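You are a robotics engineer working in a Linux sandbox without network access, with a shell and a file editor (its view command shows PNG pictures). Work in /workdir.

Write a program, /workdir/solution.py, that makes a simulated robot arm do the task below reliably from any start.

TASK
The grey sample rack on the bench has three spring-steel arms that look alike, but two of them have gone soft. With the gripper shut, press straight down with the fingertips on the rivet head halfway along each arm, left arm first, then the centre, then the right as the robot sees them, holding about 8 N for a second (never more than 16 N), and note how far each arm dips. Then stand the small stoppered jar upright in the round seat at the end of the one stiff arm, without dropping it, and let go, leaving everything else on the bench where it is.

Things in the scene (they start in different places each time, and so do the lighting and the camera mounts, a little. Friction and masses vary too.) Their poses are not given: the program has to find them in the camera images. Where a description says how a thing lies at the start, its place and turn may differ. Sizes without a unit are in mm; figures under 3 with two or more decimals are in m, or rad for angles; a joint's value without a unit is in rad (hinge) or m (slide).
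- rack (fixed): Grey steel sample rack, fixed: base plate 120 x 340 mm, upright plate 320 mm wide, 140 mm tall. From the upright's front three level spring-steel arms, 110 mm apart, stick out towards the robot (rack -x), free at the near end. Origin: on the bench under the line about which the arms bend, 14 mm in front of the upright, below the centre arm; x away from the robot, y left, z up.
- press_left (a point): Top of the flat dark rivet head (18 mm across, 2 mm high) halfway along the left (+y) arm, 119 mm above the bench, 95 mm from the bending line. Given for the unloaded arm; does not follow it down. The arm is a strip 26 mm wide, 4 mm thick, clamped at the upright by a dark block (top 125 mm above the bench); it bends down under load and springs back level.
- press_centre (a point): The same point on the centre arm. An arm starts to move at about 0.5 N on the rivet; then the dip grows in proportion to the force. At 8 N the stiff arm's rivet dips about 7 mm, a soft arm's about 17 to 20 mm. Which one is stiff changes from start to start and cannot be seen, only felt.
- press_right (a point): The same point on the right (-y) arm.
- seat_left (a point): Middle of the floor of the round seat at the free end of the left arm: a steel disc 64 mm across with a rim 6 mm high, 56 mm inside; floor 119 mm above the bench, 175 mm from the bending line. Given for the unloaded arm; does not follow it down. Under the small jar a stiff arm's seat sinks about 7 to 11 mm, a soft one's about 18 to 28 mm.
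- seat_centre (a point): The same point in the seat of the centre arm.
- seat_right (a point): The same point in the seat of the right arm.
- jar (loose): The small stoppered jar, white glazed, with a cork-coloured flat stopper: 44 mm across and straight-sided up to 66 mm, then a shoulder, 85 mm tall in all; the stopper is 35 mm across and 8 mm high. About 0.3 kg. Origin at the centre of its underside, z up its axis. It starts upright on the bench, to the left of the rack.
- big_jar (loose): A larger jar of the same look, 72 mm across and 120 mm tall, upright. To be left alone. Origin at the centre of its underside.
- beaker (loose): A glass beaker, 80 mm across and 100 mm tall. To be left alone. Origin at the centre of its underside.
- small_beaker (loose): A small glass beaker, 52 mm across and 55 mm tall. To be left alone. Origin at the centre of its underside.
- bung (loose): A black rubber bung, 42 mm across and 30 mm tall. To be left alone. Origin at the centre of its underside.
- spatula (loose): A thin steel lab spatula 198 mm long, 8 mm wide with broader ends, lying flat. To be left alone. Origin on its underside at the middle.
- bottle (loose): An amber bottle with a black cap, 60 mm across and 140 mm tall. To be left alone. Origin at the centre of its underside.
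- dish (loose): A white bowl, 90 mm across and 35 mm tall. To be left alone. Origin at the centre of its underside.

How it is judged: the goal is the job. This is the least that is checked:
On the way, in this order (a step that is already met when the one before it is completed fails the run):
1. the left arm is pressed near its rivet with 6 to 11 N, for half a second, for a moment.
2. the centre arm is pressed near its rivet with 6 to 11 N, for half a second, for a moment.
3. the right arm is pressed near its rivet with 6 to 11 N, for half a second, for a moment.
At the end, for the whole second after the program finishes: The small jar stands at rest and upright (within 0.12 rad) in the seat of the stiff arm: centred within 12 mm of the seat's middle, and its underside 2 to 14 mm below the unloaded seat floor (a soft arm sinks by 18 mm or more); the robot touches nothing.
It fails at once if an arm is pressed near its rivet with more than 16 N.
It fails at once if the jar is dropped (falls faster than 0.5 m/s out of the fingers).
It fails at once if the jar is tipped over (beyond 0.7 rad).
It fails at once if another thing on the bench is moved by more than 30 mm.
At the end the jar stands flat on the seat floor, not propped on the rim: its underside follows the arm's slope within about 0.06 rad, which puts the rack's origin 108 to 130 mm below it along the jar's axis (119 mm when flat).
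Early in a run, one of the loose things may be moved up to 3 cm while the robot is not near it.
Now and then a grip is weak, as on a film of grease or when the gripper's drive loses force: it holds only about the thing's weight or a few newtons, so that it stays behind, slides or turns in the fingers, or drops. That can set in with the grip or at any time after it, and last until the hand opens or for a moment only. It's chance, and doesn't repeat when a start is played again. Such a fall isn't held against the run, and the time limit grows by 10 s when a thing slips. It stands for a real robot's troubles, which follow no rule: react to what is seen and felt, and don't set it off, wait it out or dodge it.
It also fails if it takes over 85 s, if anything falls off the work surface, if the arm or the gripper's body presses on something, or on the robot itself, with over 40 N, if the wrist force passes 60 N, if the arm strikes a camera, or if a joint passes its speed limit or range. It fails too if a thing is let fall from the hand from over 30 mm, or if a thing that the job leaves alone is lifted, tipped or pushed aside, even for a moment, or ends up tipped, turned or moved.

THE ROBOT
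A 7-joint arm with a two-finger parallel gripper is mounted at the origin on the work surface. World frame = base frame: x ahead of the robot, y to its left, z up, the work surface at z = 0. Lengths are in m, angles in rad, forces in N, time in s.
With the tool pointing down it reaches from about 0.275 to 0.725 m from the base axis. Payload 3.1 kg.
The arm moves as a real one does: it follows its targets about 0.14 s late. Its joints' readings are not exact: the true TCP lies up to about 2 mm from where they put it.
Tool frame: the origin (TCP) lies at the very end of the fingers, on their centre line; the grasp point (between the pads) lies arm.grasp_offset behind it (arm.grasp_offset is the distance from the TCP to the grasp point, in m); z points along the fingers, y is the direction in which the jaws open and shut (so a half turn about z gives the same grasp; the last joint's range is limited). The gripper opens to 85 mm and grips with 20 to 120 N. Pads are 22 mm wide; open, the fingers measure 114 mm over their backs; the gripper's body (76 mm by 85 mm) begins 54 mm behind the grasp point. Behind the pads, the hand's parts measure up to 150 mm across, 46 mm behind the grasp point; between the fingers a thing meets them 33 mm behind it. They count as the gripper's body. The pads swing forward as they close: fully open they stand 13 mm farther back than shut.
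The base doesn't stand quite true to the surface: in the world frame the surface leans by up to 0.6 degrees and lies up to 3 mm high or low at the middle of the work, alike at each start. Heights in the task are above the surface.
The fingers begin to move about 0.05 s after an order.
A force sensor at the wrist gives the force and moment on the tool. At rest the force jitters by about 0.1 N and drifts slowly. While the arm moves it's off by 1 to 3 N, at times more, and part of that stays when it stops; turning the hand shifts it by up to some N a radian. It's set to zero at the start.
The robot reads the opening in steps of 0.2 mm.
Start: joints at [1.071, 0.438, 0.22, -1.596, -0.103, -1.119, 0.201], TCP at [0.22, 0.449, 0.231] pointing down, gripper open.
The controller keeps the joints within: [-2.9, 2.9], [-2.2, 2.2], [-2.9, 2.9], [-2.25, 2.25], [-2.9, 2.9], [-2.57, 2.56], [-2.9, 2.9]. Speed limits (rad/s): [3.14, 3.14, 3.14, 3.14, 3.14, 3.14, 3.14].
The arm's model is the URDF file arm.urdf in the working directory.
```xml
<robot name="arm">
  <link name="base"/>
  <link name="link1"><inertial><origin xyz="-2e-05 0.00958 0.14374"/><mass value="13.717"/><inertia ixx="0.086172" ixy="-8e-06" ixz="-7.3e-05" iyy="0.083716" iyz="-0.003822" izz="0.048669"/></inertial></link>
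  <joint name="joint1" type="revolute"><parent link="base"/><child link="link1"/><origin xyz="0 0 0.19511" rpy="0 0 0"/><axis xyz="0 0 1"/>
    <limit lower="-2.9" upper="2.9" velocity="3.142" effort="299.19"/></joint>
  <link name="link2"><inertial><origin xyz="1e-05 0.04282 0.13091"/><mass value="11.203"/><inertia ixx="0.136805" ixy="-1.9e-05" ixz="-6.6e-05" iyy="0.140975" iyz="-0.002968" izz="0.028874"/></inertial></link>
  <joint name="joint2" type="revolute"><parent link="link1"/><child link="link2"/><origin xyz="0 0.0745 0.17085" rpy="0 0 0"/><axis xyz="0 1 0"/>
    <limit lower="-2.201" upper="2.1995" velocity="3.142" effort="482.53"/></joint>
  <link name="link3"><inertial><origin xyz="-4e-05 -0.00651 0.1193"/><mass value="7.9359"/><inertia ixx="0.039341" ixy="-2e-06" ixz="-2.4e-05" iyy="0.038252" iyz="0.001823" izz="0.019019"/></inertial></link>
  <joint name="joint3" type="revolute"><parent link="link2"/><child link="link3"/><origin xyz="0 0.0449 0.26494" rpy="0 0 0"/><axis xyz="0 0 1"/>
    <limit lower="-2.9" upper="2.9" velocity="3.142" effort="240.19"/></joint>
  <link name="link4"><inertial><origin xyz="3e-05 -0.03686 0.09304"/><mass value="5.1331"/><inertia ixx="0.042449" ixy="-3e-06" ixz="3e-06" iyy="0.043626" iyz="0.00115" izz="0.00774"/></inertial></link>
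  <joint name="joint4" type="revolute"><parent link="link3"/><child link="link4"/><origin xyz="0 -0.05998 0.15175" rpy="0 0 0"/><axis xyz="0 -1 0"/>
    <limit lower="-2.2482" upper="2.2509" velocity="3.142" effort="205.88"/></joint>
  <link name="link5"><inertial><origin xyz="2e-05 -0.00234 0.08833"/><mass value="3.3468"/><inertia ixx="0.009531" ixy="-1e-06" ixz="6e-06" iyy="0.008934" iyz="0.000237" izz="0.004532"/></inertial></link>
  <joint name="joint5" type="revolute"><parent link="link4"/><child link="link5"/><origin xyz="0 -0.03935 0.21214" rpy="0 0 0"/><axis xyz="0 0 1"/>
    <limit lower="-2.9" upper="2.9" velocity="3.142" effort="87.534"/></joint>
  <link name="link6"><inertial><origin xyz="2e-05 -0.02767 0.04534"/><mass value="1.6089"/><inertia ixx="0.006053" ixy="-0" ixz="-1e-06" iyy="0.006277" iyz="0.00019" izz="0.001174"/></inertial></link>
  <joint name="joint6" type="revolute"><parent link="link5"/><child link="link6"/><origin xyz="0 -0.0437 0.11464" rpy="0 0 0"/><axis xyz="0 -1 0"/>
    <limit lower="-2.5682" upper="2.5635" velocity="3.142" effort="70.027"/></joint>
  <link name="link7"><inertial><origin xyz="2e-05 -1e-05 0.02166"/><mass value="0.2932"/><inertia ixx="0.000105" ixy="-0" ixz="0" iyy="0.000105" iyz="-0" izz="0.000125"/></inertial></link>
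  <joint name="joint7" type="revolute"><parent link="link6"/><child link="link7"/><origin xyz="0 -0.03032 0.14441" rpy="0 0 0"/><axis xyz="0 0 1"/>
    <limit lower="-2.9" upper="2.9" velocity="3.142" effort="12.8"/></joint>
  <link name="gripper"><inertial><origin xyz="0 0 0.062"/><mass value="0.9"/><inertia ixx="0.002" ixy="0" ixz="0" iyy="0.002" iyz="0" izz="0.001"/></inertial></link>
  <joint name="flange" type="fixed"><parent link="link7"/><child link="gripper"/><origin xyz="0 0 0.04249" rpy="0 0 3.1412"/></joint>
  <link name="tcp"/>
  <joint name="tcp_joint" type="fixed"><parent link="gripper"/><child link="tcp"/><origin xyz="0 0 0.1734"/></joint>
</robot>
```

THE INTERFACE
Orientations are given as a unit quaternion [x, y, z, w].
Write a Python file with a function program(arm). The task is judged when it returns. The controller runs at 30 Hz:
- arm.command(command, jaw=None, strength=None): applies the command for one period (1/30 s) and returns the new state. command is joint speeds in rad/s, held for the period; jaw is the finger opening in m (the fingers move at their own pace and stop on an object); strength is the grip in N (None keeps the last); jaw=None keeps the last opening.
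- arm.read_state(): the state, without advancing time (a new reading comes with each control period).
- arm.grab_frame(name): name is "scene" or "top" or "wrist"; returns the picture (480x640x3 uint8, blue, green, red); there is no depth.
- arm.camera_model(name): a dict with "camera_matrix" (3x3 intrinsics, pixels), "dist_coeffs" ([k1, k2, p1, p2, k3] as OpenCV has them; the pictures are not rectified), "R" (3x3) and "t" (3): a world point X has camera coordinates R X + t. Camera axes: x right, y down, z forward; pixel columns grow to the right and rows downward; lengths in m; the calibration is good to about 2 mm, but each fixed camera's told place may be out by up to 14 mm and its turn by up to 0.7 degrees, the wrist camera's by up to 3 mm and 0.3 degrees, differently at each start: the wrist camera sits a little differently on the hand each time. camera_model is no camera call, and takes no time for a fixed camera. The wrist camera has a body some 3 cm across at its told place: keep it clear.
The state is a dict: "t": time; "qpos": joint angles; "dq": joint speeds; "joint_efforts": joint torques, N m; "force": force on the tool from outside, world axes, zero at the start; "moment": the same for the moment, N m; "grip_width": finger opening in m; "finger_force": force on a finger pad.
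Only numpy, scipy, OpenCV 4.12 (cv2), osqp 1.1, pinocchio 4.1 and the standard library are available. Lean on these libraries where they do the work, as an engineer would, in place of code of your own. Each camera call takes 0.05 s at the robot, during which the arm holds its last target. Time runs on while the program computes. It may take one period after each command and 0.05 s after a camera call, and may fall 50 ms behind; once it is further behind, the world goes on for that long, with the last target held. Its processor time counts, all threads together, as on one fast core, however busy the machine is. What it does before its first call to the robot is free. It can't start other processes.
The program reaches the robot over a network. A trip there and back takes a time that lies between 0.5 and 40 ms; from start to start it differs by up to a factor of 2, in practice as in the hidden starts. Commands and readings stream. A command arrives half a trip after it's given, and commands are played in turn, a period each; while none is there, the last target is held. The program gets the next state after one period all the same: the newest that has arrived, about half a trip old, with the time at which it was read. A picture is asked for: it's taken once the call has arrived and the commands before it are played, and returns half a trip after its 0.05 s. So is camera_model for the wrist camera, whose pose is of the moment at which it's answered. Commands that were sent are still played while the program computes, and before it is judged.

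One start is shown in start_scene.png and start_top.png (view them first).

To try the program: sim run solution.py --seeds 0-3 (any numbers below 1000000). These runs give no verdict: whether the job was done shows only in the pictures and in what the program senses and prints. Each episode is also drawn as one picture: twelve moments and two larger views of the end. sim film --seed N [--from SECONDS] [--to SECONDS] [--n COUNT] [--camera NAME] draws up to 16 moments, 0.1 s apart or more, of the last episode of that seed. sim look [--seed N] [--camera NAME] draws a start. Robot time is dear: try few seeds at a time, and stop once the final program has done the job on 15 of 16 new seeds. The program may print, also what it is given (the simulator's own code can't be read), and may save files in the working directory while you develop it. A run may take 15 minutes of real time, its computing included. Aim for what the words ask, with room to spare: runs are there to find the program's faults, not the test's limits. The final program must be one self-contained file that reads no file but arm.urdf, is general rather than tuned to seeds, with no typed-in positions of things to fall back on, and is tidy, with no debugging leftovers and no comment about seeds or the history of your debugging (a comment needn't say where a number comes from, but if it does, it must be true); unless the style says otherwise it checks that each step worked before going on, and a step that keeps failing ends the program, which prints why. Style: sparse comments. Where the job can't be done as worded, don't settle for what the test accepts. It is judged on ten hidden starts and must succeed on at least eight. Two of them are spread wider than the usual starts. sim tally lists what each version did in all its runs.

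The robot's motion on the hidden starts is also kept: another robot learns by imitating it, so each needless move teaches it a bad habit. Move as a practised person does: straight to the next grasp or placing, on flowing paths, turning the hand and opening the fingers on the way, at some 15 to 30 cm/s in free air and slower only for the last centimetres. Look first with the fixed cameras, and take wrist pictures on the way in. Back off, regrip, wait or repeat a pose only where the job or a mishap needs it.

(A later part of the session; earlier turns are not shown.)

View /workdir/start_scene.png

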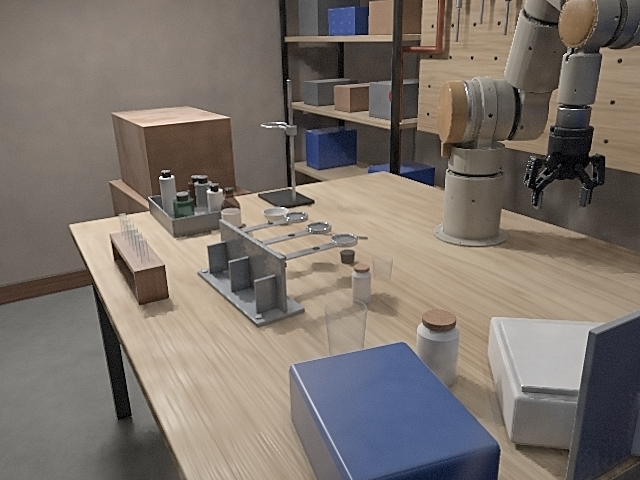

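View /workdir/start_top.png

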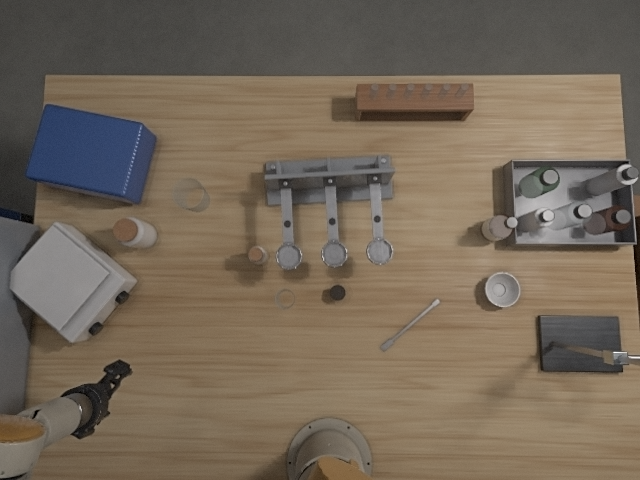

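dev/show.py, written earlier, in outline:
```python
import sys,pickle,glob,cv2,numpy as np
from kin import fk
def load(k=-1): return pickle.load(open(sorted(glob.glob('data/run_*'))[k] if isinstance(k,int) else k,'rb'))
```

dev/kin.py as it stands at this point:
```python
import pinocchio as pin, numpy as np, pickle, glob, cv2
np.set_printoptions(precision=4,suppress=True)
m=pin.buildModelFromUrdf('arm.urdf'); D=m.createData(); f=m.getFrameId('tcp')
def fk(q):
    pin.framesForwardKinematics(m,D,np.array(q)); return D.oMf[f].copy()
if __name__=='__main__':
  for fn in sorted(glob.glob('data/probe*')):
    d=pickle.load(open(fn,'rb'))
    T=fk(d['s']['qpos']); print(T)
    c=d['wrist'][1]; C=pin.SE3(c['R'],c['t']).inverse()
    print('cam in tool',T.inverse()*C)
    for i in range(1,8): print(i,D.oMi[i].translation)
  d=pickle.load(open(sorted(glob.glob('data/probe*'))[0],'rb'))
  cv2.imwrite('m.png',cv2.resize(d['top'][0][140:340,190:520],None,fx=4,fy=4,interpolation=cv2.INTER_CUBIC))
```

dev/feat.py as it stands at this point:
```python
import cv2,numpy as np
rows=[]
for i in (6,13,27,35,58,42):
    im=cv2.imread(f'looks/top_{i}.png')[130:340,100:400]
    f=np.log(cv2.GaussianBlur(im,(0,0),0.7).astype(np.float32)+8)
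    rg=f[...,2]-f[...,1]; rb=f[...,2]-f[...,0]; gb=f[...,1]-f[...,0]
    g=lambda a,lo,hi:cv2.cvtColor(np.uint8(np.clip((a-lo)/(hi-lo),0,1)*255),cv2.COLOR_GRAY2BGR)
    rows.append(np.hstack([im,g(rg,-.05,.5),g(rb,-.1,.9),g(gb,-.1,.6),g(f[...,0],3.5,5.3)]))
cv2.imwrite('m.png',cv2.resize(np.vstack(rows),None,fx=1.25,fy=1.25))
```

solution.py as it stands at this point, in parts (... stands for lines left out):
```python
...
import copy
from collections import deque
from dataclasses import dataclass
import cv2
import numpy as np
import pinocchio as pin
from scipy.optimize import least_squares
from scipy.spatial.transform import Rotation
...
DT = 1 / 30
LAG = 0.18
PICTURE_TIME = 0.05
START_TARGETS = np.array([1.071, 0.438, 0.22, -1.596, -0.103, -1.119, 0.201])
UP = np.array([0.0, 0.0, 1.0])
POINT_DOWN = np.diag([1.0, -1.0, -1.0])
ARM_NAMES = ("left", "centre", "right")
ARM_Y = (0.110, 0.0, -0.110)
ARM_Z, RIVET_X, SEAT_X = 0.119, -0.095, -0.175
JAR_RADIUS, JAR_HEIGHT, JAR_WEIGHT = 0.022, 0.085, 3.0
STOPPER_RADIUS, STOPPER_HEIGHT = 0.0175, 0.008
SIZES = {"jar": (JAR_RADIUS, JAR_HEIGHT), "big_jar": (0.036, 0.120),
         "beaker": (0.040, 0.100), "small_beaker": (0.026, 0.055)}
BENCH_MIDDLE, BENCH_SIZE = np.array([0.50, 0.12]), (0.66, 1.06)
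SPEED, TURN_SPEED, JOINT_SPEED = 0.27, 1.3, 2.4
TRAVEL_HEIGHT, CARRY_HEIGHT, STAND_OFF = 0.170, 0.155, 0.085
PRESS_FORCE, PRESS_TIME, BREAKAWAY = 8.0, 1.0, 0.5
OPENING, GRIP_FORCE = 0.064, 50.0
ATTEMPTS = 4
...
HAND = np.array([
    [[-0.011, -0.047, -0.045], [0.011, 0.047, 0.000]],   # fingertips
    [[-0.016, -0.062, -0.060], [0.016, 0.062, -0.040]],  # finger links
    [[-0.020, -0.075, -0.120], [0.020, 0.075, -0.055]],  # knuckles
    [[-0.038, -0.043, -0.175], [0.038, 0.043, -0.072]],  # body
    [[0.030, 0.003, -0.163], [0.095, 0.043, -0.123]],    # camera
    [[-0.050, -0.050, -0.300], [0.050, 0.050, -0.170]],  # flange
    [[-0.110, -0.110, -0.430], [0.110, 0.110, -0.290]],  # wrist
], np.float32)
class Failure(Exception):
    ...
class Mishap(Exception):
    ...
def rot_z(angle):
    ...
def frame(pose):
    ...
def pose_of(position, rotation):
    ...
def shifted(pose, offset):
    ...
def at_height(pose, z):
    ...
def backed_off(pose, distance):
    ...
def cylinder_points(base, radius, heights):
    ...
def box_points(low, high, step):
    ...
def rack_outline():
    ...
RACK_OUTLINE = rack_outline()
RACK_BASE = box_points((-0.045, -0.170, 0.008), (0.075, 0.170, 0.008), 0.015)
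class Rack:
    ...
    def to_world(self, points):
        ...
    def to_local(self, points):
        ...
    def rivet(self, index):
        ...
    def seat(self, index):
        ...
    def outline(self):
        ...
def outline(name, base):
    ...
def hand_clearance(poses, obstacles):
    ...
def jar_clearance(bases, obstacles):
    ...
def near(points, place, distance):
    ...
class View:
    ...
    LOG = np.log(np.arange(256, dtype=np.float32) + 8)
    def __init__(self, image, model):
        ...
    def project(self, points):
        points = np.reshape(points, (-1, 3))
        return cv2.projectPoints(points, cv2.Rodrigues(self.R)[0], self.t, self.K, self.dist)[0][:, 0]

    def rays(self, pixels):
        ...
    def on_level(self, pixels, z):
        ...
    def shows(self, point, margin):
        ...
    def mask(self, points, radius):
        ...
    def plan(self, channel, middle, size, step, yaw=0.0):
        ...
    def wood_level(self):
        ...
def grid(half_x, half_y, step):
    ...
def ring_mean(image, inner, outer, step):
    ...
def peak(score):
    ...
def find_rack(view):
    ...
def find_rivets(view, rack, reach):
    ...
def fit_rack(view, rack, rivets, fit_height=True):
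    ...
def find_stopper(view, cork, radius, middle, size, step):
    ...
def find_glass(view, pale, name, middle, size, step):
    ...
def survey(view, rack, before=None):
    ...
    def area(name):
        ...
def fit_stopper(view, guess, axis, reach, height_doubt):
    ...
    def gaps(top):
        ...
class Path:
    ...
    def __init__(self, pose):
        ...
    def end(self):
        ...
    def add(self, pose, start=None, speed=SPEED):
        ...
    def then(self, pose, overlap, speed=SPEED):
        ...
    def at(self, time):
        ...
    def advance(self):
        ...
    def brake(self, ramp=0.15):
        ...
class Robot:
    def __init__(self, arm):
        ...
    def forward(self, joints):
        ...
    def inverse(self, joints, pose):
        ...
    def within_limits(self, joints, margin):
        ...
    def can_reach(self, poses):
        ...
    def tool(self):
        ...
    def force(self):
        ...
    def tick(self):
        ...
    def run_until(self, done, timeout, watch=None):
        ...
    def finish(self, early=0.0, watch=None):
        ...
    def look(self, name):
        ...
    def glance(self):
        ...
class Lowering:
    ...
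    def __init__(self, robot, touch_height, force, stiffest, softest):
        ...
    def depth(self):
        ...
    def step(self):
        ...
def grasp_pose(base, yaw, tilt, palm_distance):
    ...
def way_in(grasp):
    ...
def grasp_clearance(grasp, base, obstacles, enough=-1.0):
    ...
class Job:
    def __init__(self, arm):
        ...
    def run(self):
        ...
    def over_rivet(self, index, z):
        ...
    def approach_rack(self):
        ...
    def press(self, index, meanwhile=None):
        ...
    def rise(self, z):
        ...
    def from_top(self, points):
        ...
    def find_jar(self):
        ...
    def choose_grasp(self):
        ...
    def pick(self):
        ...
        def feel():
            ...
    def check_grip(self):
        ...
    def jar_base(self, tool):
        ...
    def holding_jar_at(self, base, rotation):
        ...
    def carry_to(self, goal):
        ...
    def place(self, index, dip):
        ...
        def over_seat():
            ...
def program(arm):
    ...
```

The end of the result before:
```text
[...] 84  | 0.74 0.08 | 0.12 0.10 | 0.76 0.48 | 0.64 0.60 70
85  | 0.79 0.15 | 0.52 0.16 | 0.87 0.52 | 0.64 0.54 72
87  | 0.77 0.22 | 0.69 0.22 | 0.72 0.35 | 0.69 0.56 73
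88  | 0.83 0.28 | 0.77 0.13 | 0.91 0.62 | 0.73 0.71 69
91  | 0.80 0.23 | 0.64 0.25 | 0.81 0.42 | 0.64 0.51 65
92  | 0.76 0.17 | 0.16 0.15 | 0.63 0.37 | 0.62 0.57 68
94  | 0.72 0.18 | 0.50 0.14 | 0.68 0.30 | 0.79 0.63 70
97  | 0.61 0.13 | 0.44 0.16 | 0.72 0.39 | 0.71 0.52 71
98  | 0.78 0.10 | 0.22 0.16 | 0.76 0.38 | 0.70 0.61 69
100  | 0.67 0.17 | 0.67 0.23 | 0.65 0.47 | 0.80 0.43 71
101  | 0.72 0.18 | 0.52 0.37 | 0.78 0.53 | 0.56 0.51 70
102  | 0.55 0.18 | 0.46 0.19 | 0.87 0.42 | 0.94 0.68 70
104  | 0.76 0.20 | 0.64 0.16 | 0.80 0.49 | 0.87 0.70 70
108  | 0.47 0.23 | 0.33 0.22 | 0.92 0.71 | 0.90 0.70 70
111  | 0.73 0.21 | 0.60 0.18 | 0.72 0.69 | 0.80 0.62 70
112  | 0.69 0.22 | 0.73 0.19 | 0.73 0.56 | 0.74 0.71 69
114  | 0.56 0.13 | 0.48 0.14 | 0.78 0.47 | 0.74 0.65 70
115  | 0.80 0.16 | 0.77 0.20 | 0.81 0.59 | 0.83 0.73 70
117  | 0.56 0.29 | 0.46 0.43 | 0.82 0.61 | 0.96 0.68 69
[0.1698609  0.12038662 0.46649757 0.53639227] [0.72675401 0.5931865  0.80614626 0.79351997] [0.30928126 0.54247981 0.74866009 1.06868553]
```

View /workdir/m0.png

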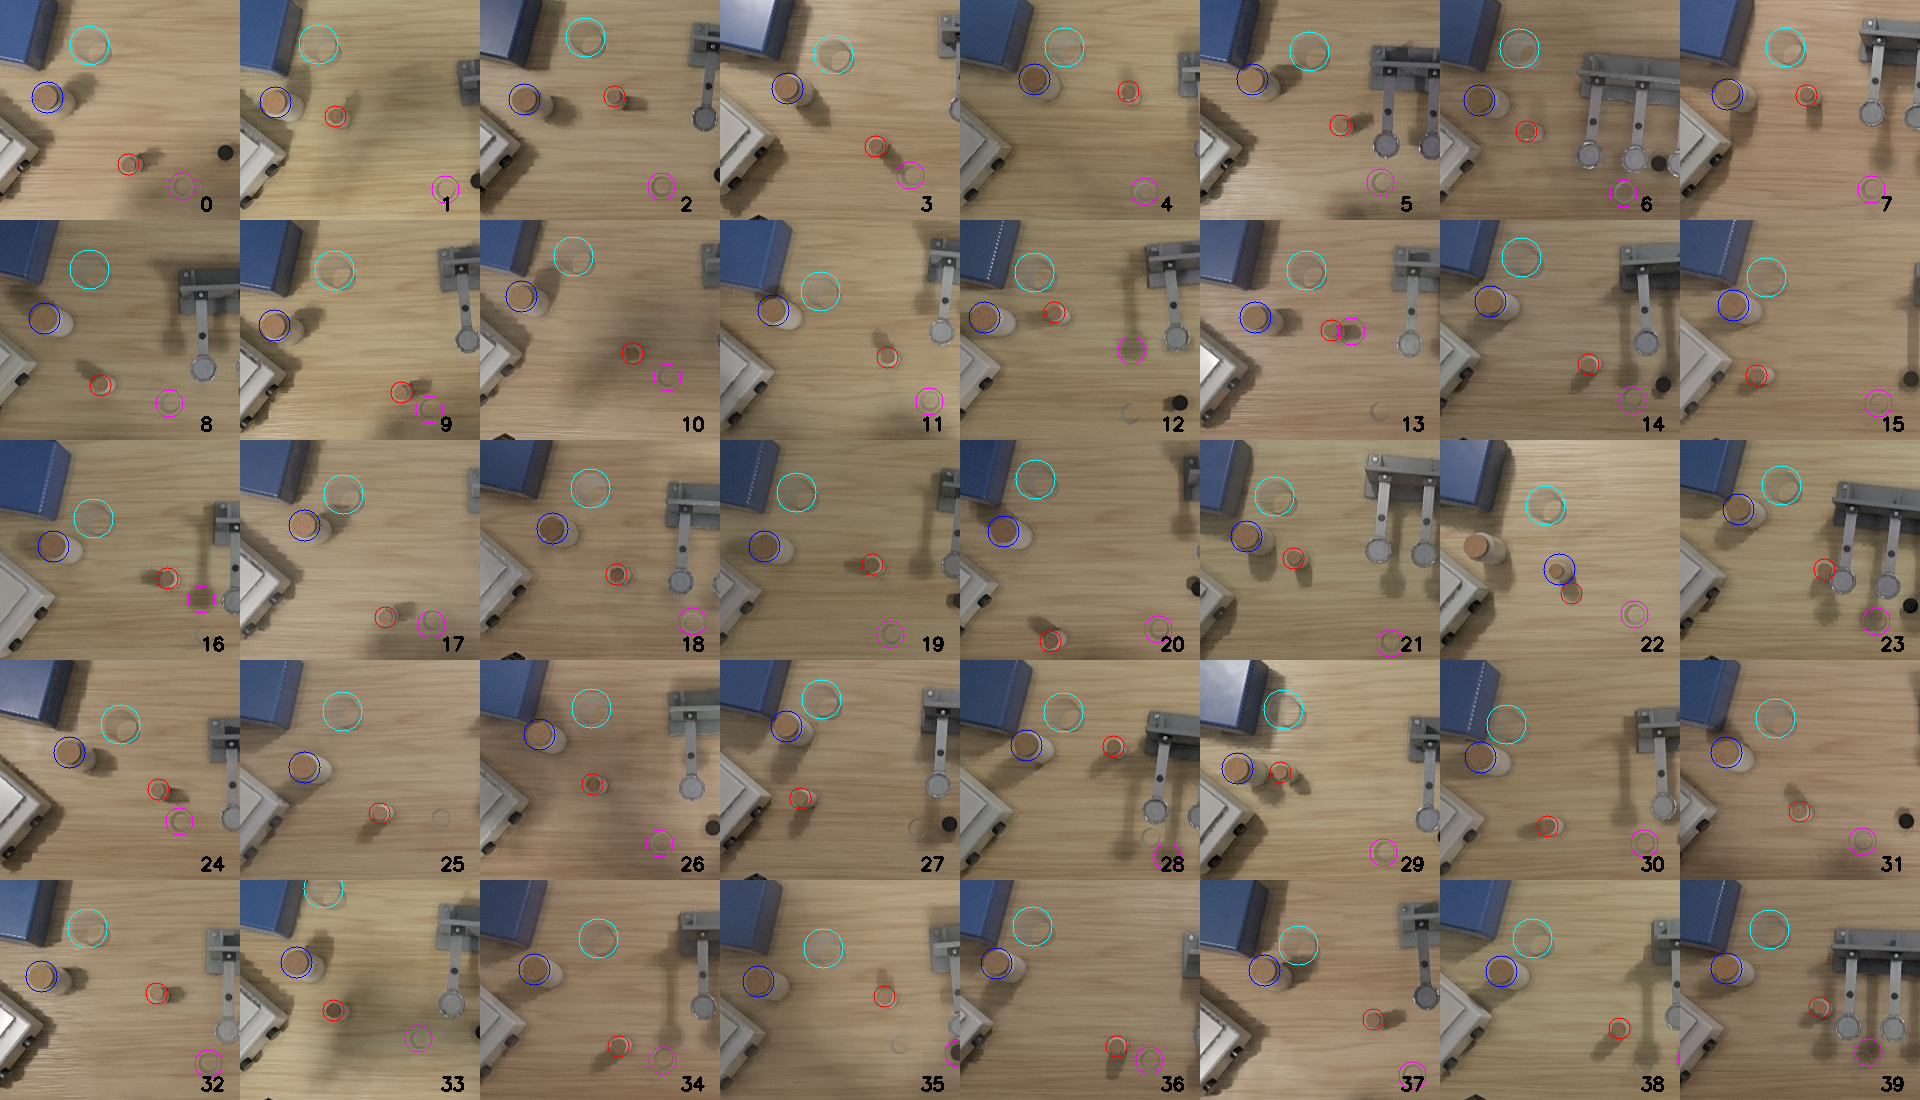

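```bash
cd /workdir; python -c "
import cv2,numpy as np,sys,pickle,glob
from solution import *
model=pickle.load(open(sorted(glob.glob('data/probe*'))[0],'rb'))['top'][1]
L=[]
for i in (60,63,84,92,98,65,117,43,32,49,73,101):
    im=cv2.imread(f'looks/top_{i}.png'); v=View(im,model); r=v.red-v.wood_level()
    c=cv2.applyColorMap(np.uint8(np.clip((r+.15)/.3,0,1)*255),cv2.COLORMAP_TURBO)
    cv2.putText(im,str(i),(290,340),0,.6,(0,0,0),2)
    L.append(np.hstack([im[150:350,100:330],c[150:350,100:330]]))
cv2.imwrite('m.png',cv2.resize(np.vstack([np.hstack(L[3*r:3*r+3]) for r in range(4)]),None,fx=1.4,fy=1.4))
"
```

View /workdir/m.png

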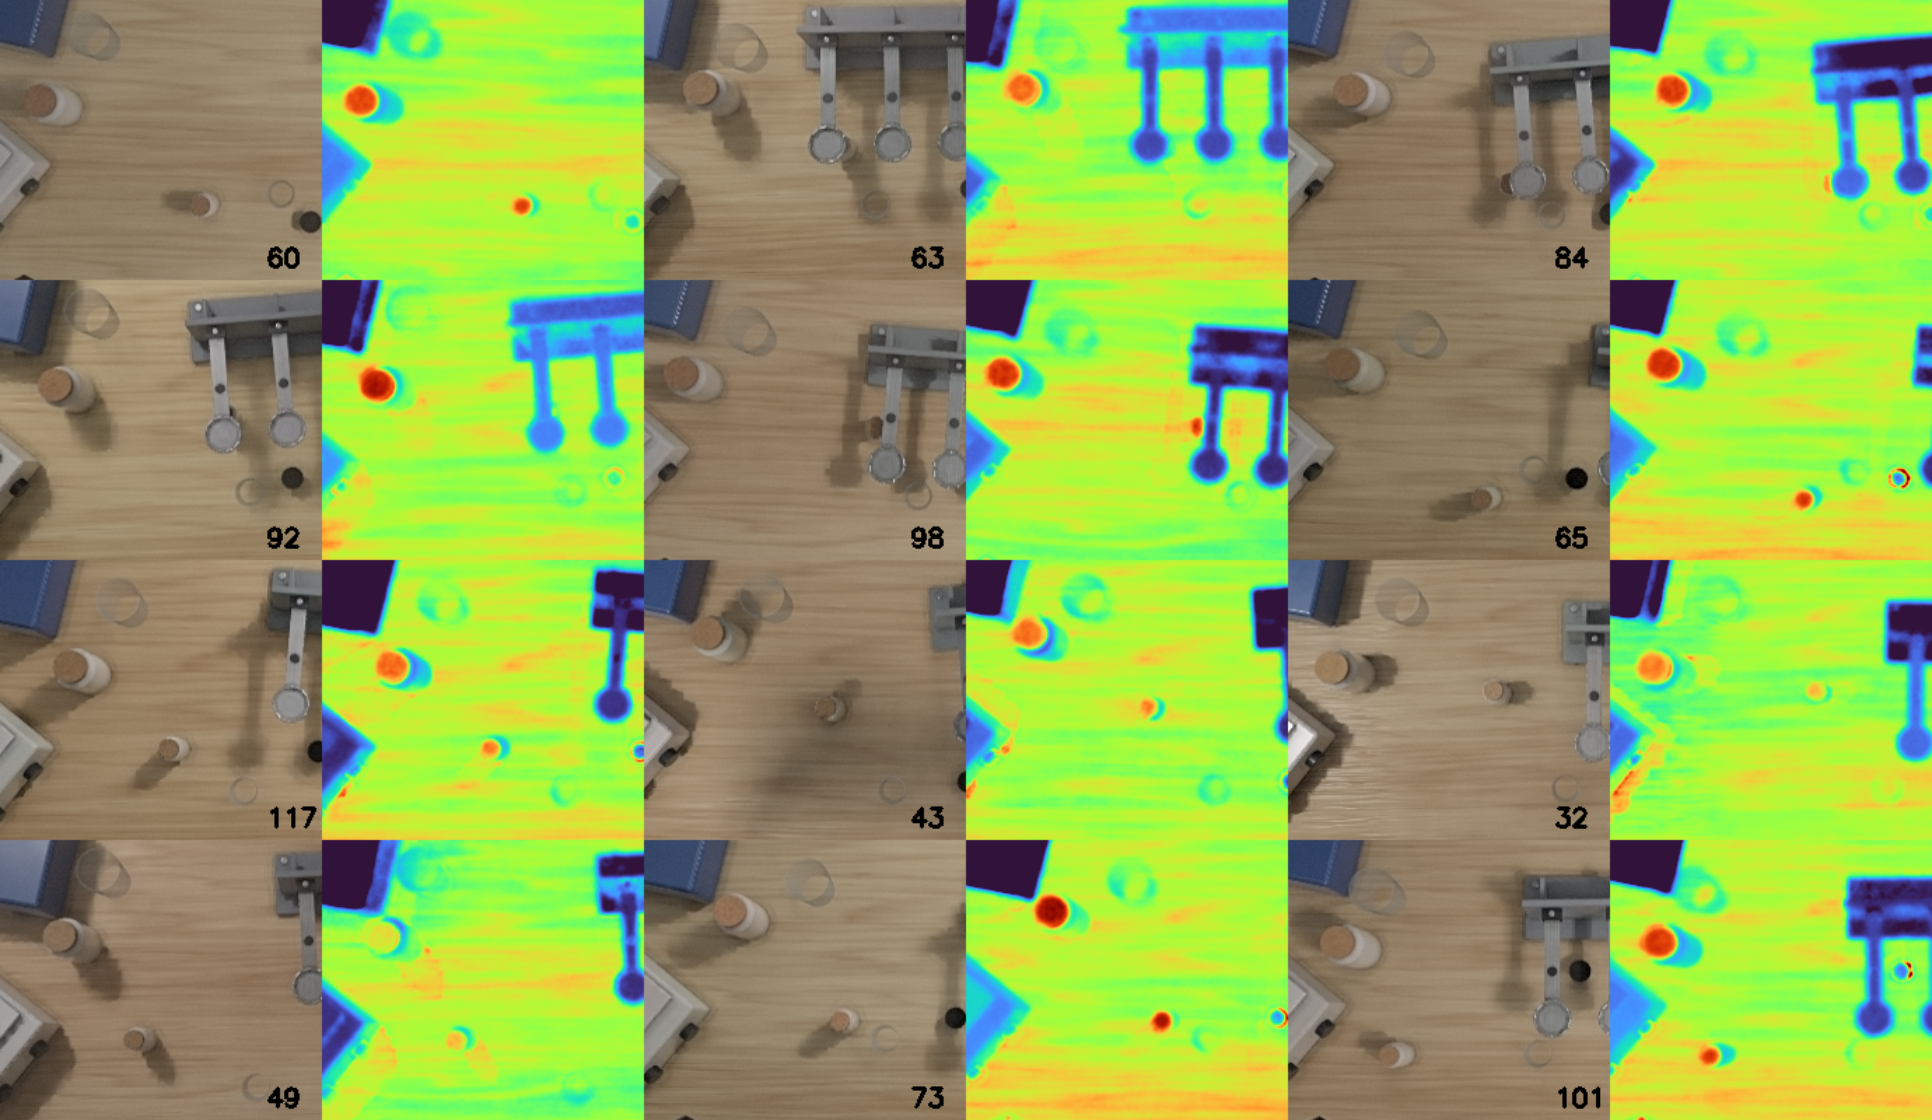

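```bash
cd /workdir; cat > dev/grab.py <<'E'
import pickle, time
def program(arm):
    d={'s':arm.read_state()}
    for n in ('top','scene','wrist'): d[n]=(arm.grab_frame(n),arm.camera_model(n))
    name=f'data/start_{time.time_ns()}.pkl'; print(name)
    pickle.dump(d,open(name,'wb'))
E
for s in 58 63 84 92 98 101; do f=$(sim run dev/grab.py --seeds $s | grep -o 'data/start_.*pkl'); mv $f data/seed_$s.pkl; done
python -c "
import cv2,numpy as np,sys,pickle,glob
from solution import *
L=[]
for i in (58,63,84,92,98,101):
    d=pickle.load(open(f'data/seed_{i}.pkl','rb')); rack=find_rack(View(*d['top'])); im=d['scene'][0].copy(); v=View(*d['scene']); r=v.red-np.median(v.red[230:330,200:480])
    c=cv2.applyColorMap(np.uint8(np.clip((r+.15)/.3,0,1)*255),cv2.COLORMAP_TURBO)
    for p in v.project(rack.outline()[::2]): c[int(round(p[1])),int(round(p[0]))]=255
    cv2.putText(im,str(i),(400,340),0,.6,(0,0,0),2)
    L.append(np.hstack([im[190:360,220:440],c[190:360,220:440]]))
cv2.imwrite('m.png',cv2.resize(np.vstack([np.hstack(L[2*r:2*r+2]) for r in range(3)]),None,fx=2.2,fy=2.2))
"
cat > dev/t_fit.py <<'E'
import sys,time; sys.path[:0]=['.','dev']
from solution import *; from show import load,fk
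np.set_printoptions(precision=1,suppress=True)
d=load(0); wm=d['models']['wrist']; mount=pin.SE3(wm['R'],wm['t'])*fk(d['pics'][0][2]['qpos'])
for i in range(8,22):
    n,im,b,a,k=d['pics'][i]; T=fk(b['qpos']); C=mount*T.inverse(); t=time.process_time(); v=View(im,{**wm,'R':C.rotation,'t':C.translation})
    g=np.array([0.4138,0.2457,0.085]) if i<15 else T.translation+[0,0,.04] if i<21 else np.array([.444,-.191,.195])
    p=fit_stopper(v,g,UP,0.04,1); print(i,p is not None and (p*1e3,T.actInv(p)*1e3),'%.0f ms'%(1e3*(time.process_time()-t)))
    r=Rack(np.array([0.6155,-0.207,0]),-0.104); t=time.process_time(); rv=find_rivets(v,r,0.02)
    if rv: f=fit_rack(v,r,rv); print('    rack',list(rv),f.origin*1e3,np.degrees(f.yaw).round(2),f.seat(1)*1e3,'%.0f ms'%(1e3*(time.process_time()-t)))
E
python dev/t_fit.py
```

View /workdir/m.png

```text
8 (array([409.6, 249.2,  82. ]), array([ -46.4, -129.3,   92.7])) 11 ms
9 (array([410.3, 248.1,  81.4]), array([-29. , -64.1,  90. ])) 8 ms
10 (array([410.7, 247.1,  81. ]), array([-14.2, -14.4,  87.6])) 6 ms
11 (array([411.5, 246. ,  81.8]), array([-3.3, 22.7, 80.1])) 5 ms
12 (array([411.3, 246.1,  82.4]), array([-6. ,  2.2, 29.3])) 6 ms
13 (array([411.9, 245.4,  84.6]), array([ -5. ,   2.3, -41.1])) 6 ms
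14 (array([413.3, 248. ,  84.9]), array([ -4.7,  -0. , -41. ])) 5 ms
15 (array([410.7, 245.8, 208.6]), array([ -4.8,  -0. , -41. ])) 6 ms
16 (array([430.8, -76.6, 235. ]), array([ -5.2,  -0.2, -40.2])) 5 ms
    rack [0, 1] [ 614.5 -206.9   -2.4] -6.28 [ 440.6 -187.7  116.6] 1 ms
17 (array([ 438.8, -189.4,  232.7]), array([ -5.1,  -0.2, -40.4])) 6 ms
    rack [1, 2] [ 614.  -206.8   -2.5] -6.23 [ 440.1 -187.8  116.5] 2 ms
18 (array([ 439. , -190.7,  214.3]), array([ -5.1,  -0.2, -40.4])) 5 ms
    rack [1, 2] [ 614.  -206.9   -2.5] -6.22 [ 440.  -188.   116.5] 1 ms
19 (array([ 438.8, -190.5,  194.5]), array([ -5.2,  -0.3, -40.2])) 5 ms
    rack [1, 2] [ 613.8 -207.6   -3.6] -6.19 [ 439.8 -188.8  115.4] 1 ms
20 (array([ 432.6, -190.4,  190.6]), array([-11.5,   0.3, -36.5])) 5 ms
    rack [1, 2] [ 613.8 -207.8   -4. ] -6.18 [ 439.8 -188.9  115. ] 1 ms
21 (array([ 432.5, -189.8,  188.5]), array([-11.3,  -0.3,  35.3])) 5 ms
    rack [0, 1, 2] [ 614.  -206.4   -1.4] -6.11 [ 440.  -187.8  117.6] 1 ms
Traceback (most recent call last):
  File "<string>", line 8, in <module>
    for p in v.project(rack.outline()[::2]): c[int(round(p[1])),int(round(p[0]))]=255
             ~~~~~~~~~^^^^^^^^^^^^^^^^^^^^^
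  File "/workdir/solution.py", line 172, in project
    return cv2.projectPoints(points, cv2.Rodrigues(self.R)[0], self.t, self.K, self.dist)[0][:, 0]
           ~~~~~~~~~~~~~~~~~^^^^^^^^^^^^^^^^^^^^^^^^^^^^^^^^^^^^^^^^^^^^^^^^^^^^^^^^^^^^^
cv2.error: OpenCV(4.12.0) /io/opencv/modules/calib3d/src/calibration_base.cpp:1490: error: (-215:Assertion failed) npoints >= 0 && (depth == CV_32F || depth == CV_64F) in function 'projectPoints'
```

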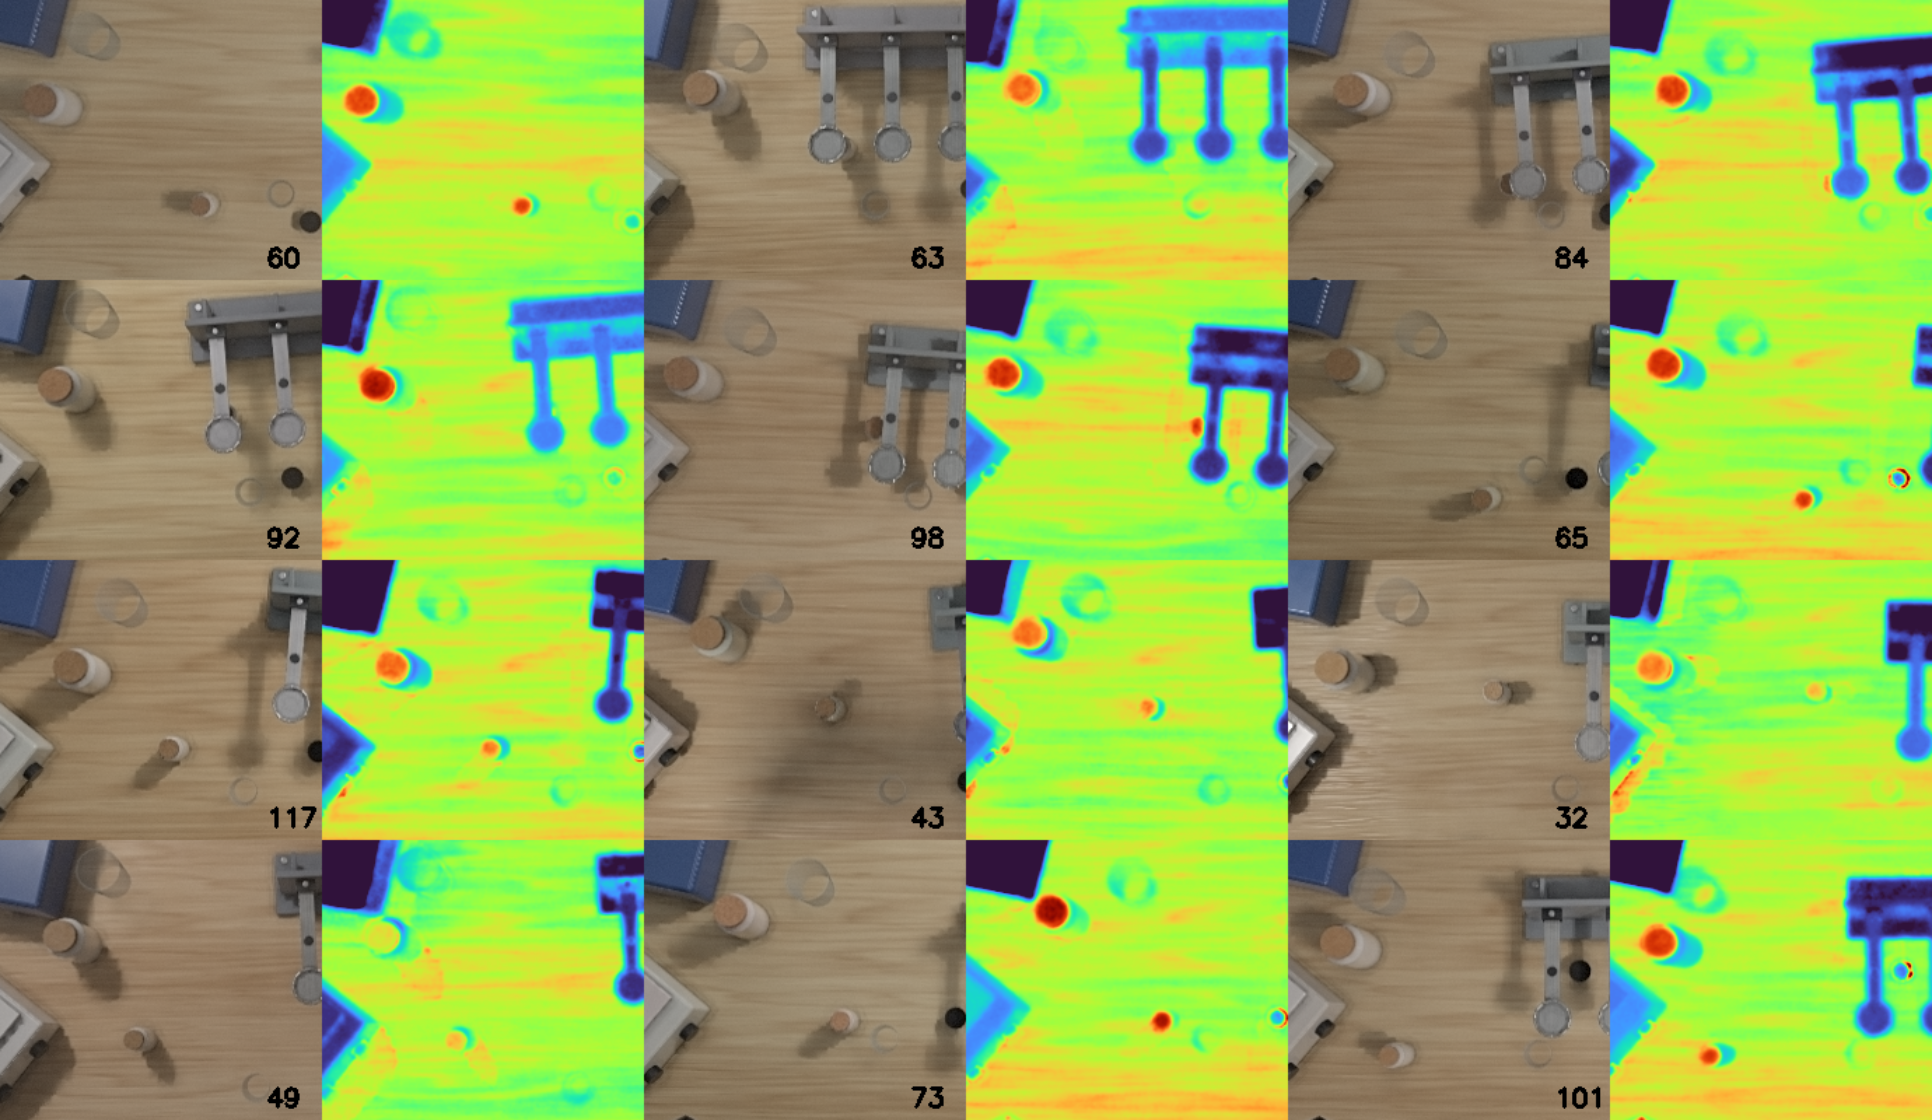

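```bash
cd /workdir; sed -i 's/points = np.reshape(points, (-1, 3))/points = np.ascontiguousarray(points).reshape(-1, 3)/' solution.py
python -c "
import cv2,numpy as np,sys,pickle,glob
from solution import *
L=[]
for i in (58,63,84,92,98,101):
    d=pickle.load(open(f'data/seed_{i}.pkl','rb')); rack=find_rack(View(*d['top'])); im=d['scene'][0].copy(); v=View(*d['scene']); r=v.red-np.median(v.red[230:330,200:480])
    c=cv2.applyColorMap(np.uint8(np.clip((r+.15)/.3,0,1)*255),cv2.COLORMAP_TURBO)
    for p in v.project(rack.outline()[::2]): c[int(round(p[1])),int(round(p[0]))]=255
    cv2.putText(im,str(i),(400,340),0,.6,(0,0,0),2)
    L.append(np.hstack([im[190:360,220:440],c[190:360,220:440]]))
cv2.imwrite('m.png',cv2.resize(np.vstack([np.hstack(L[2*r:2*r+2]) for r in range(3)]),None,fx=2.2,fy=2.2))
"
```

View /workdir/m.png

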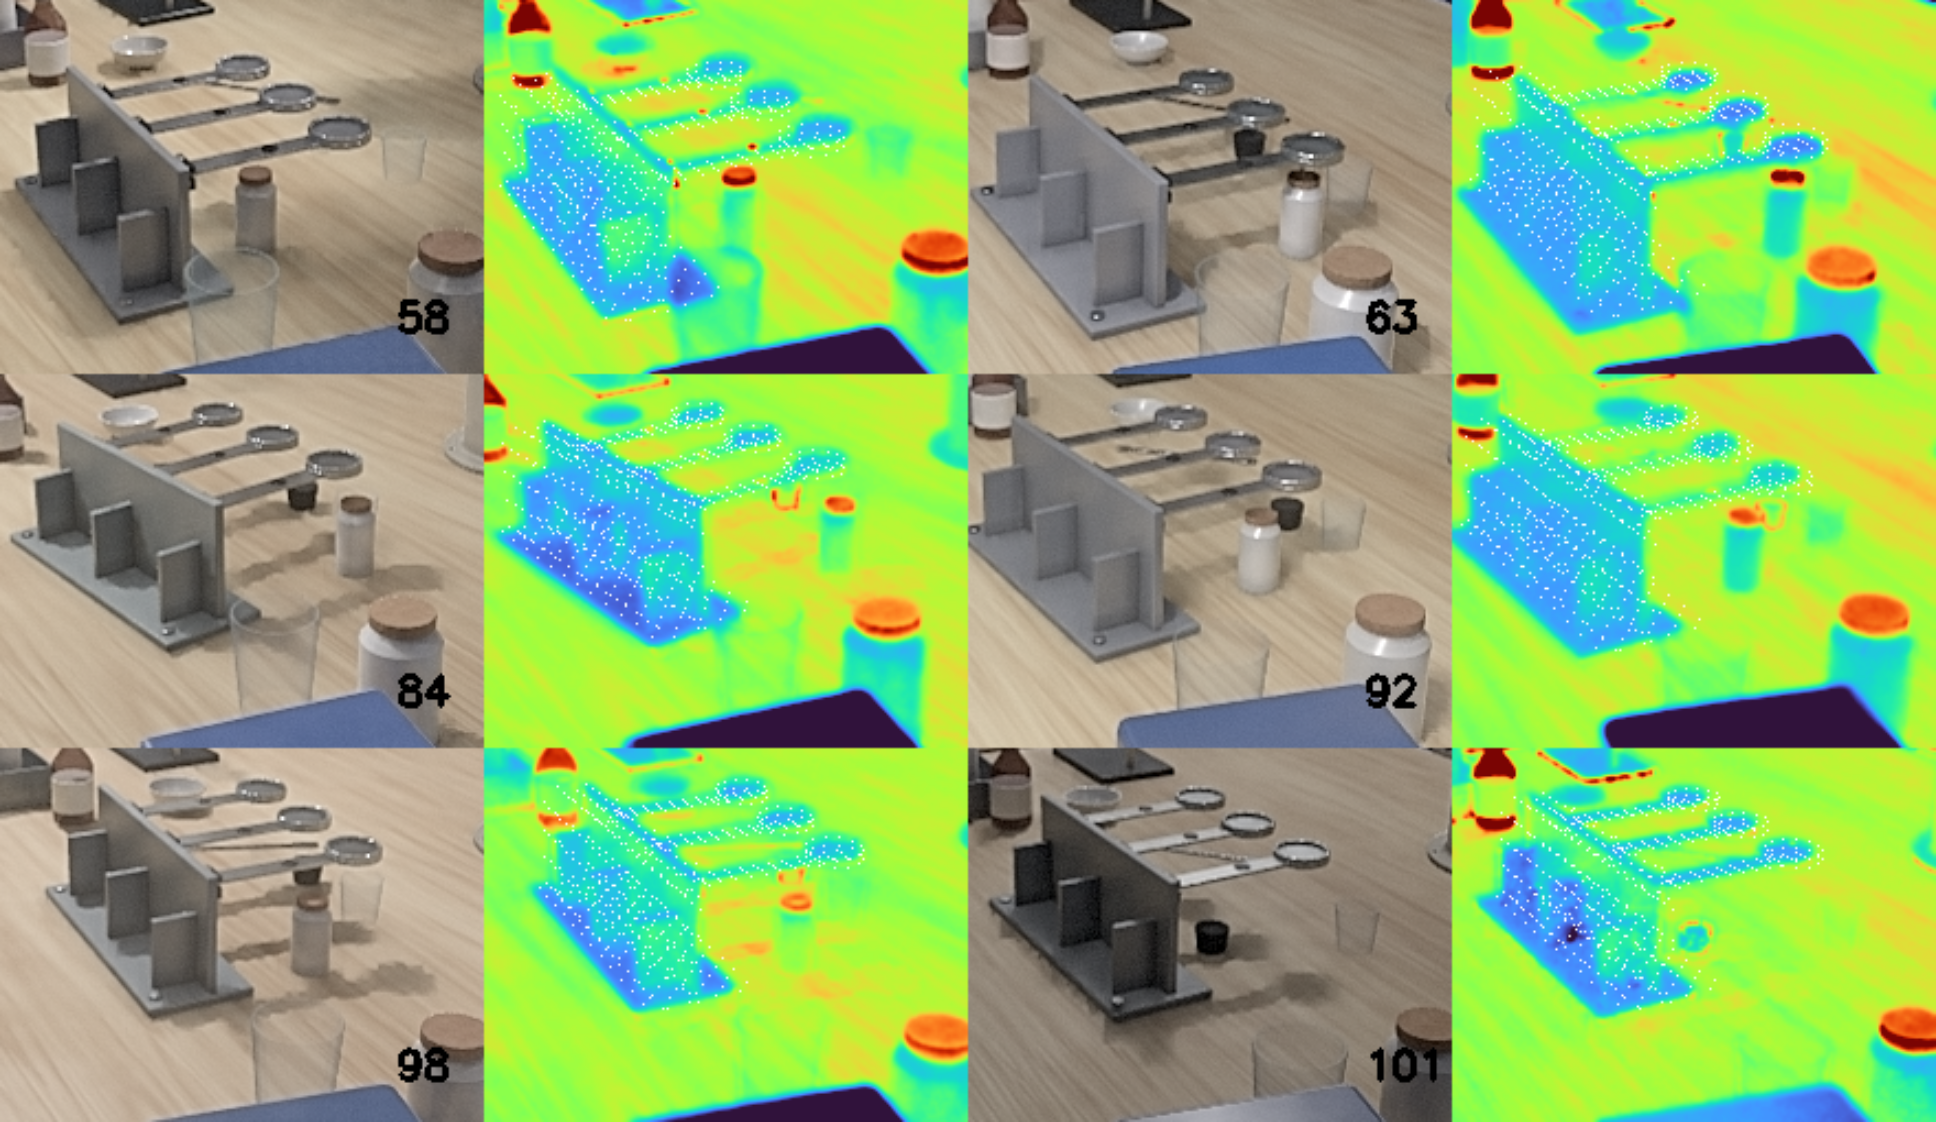

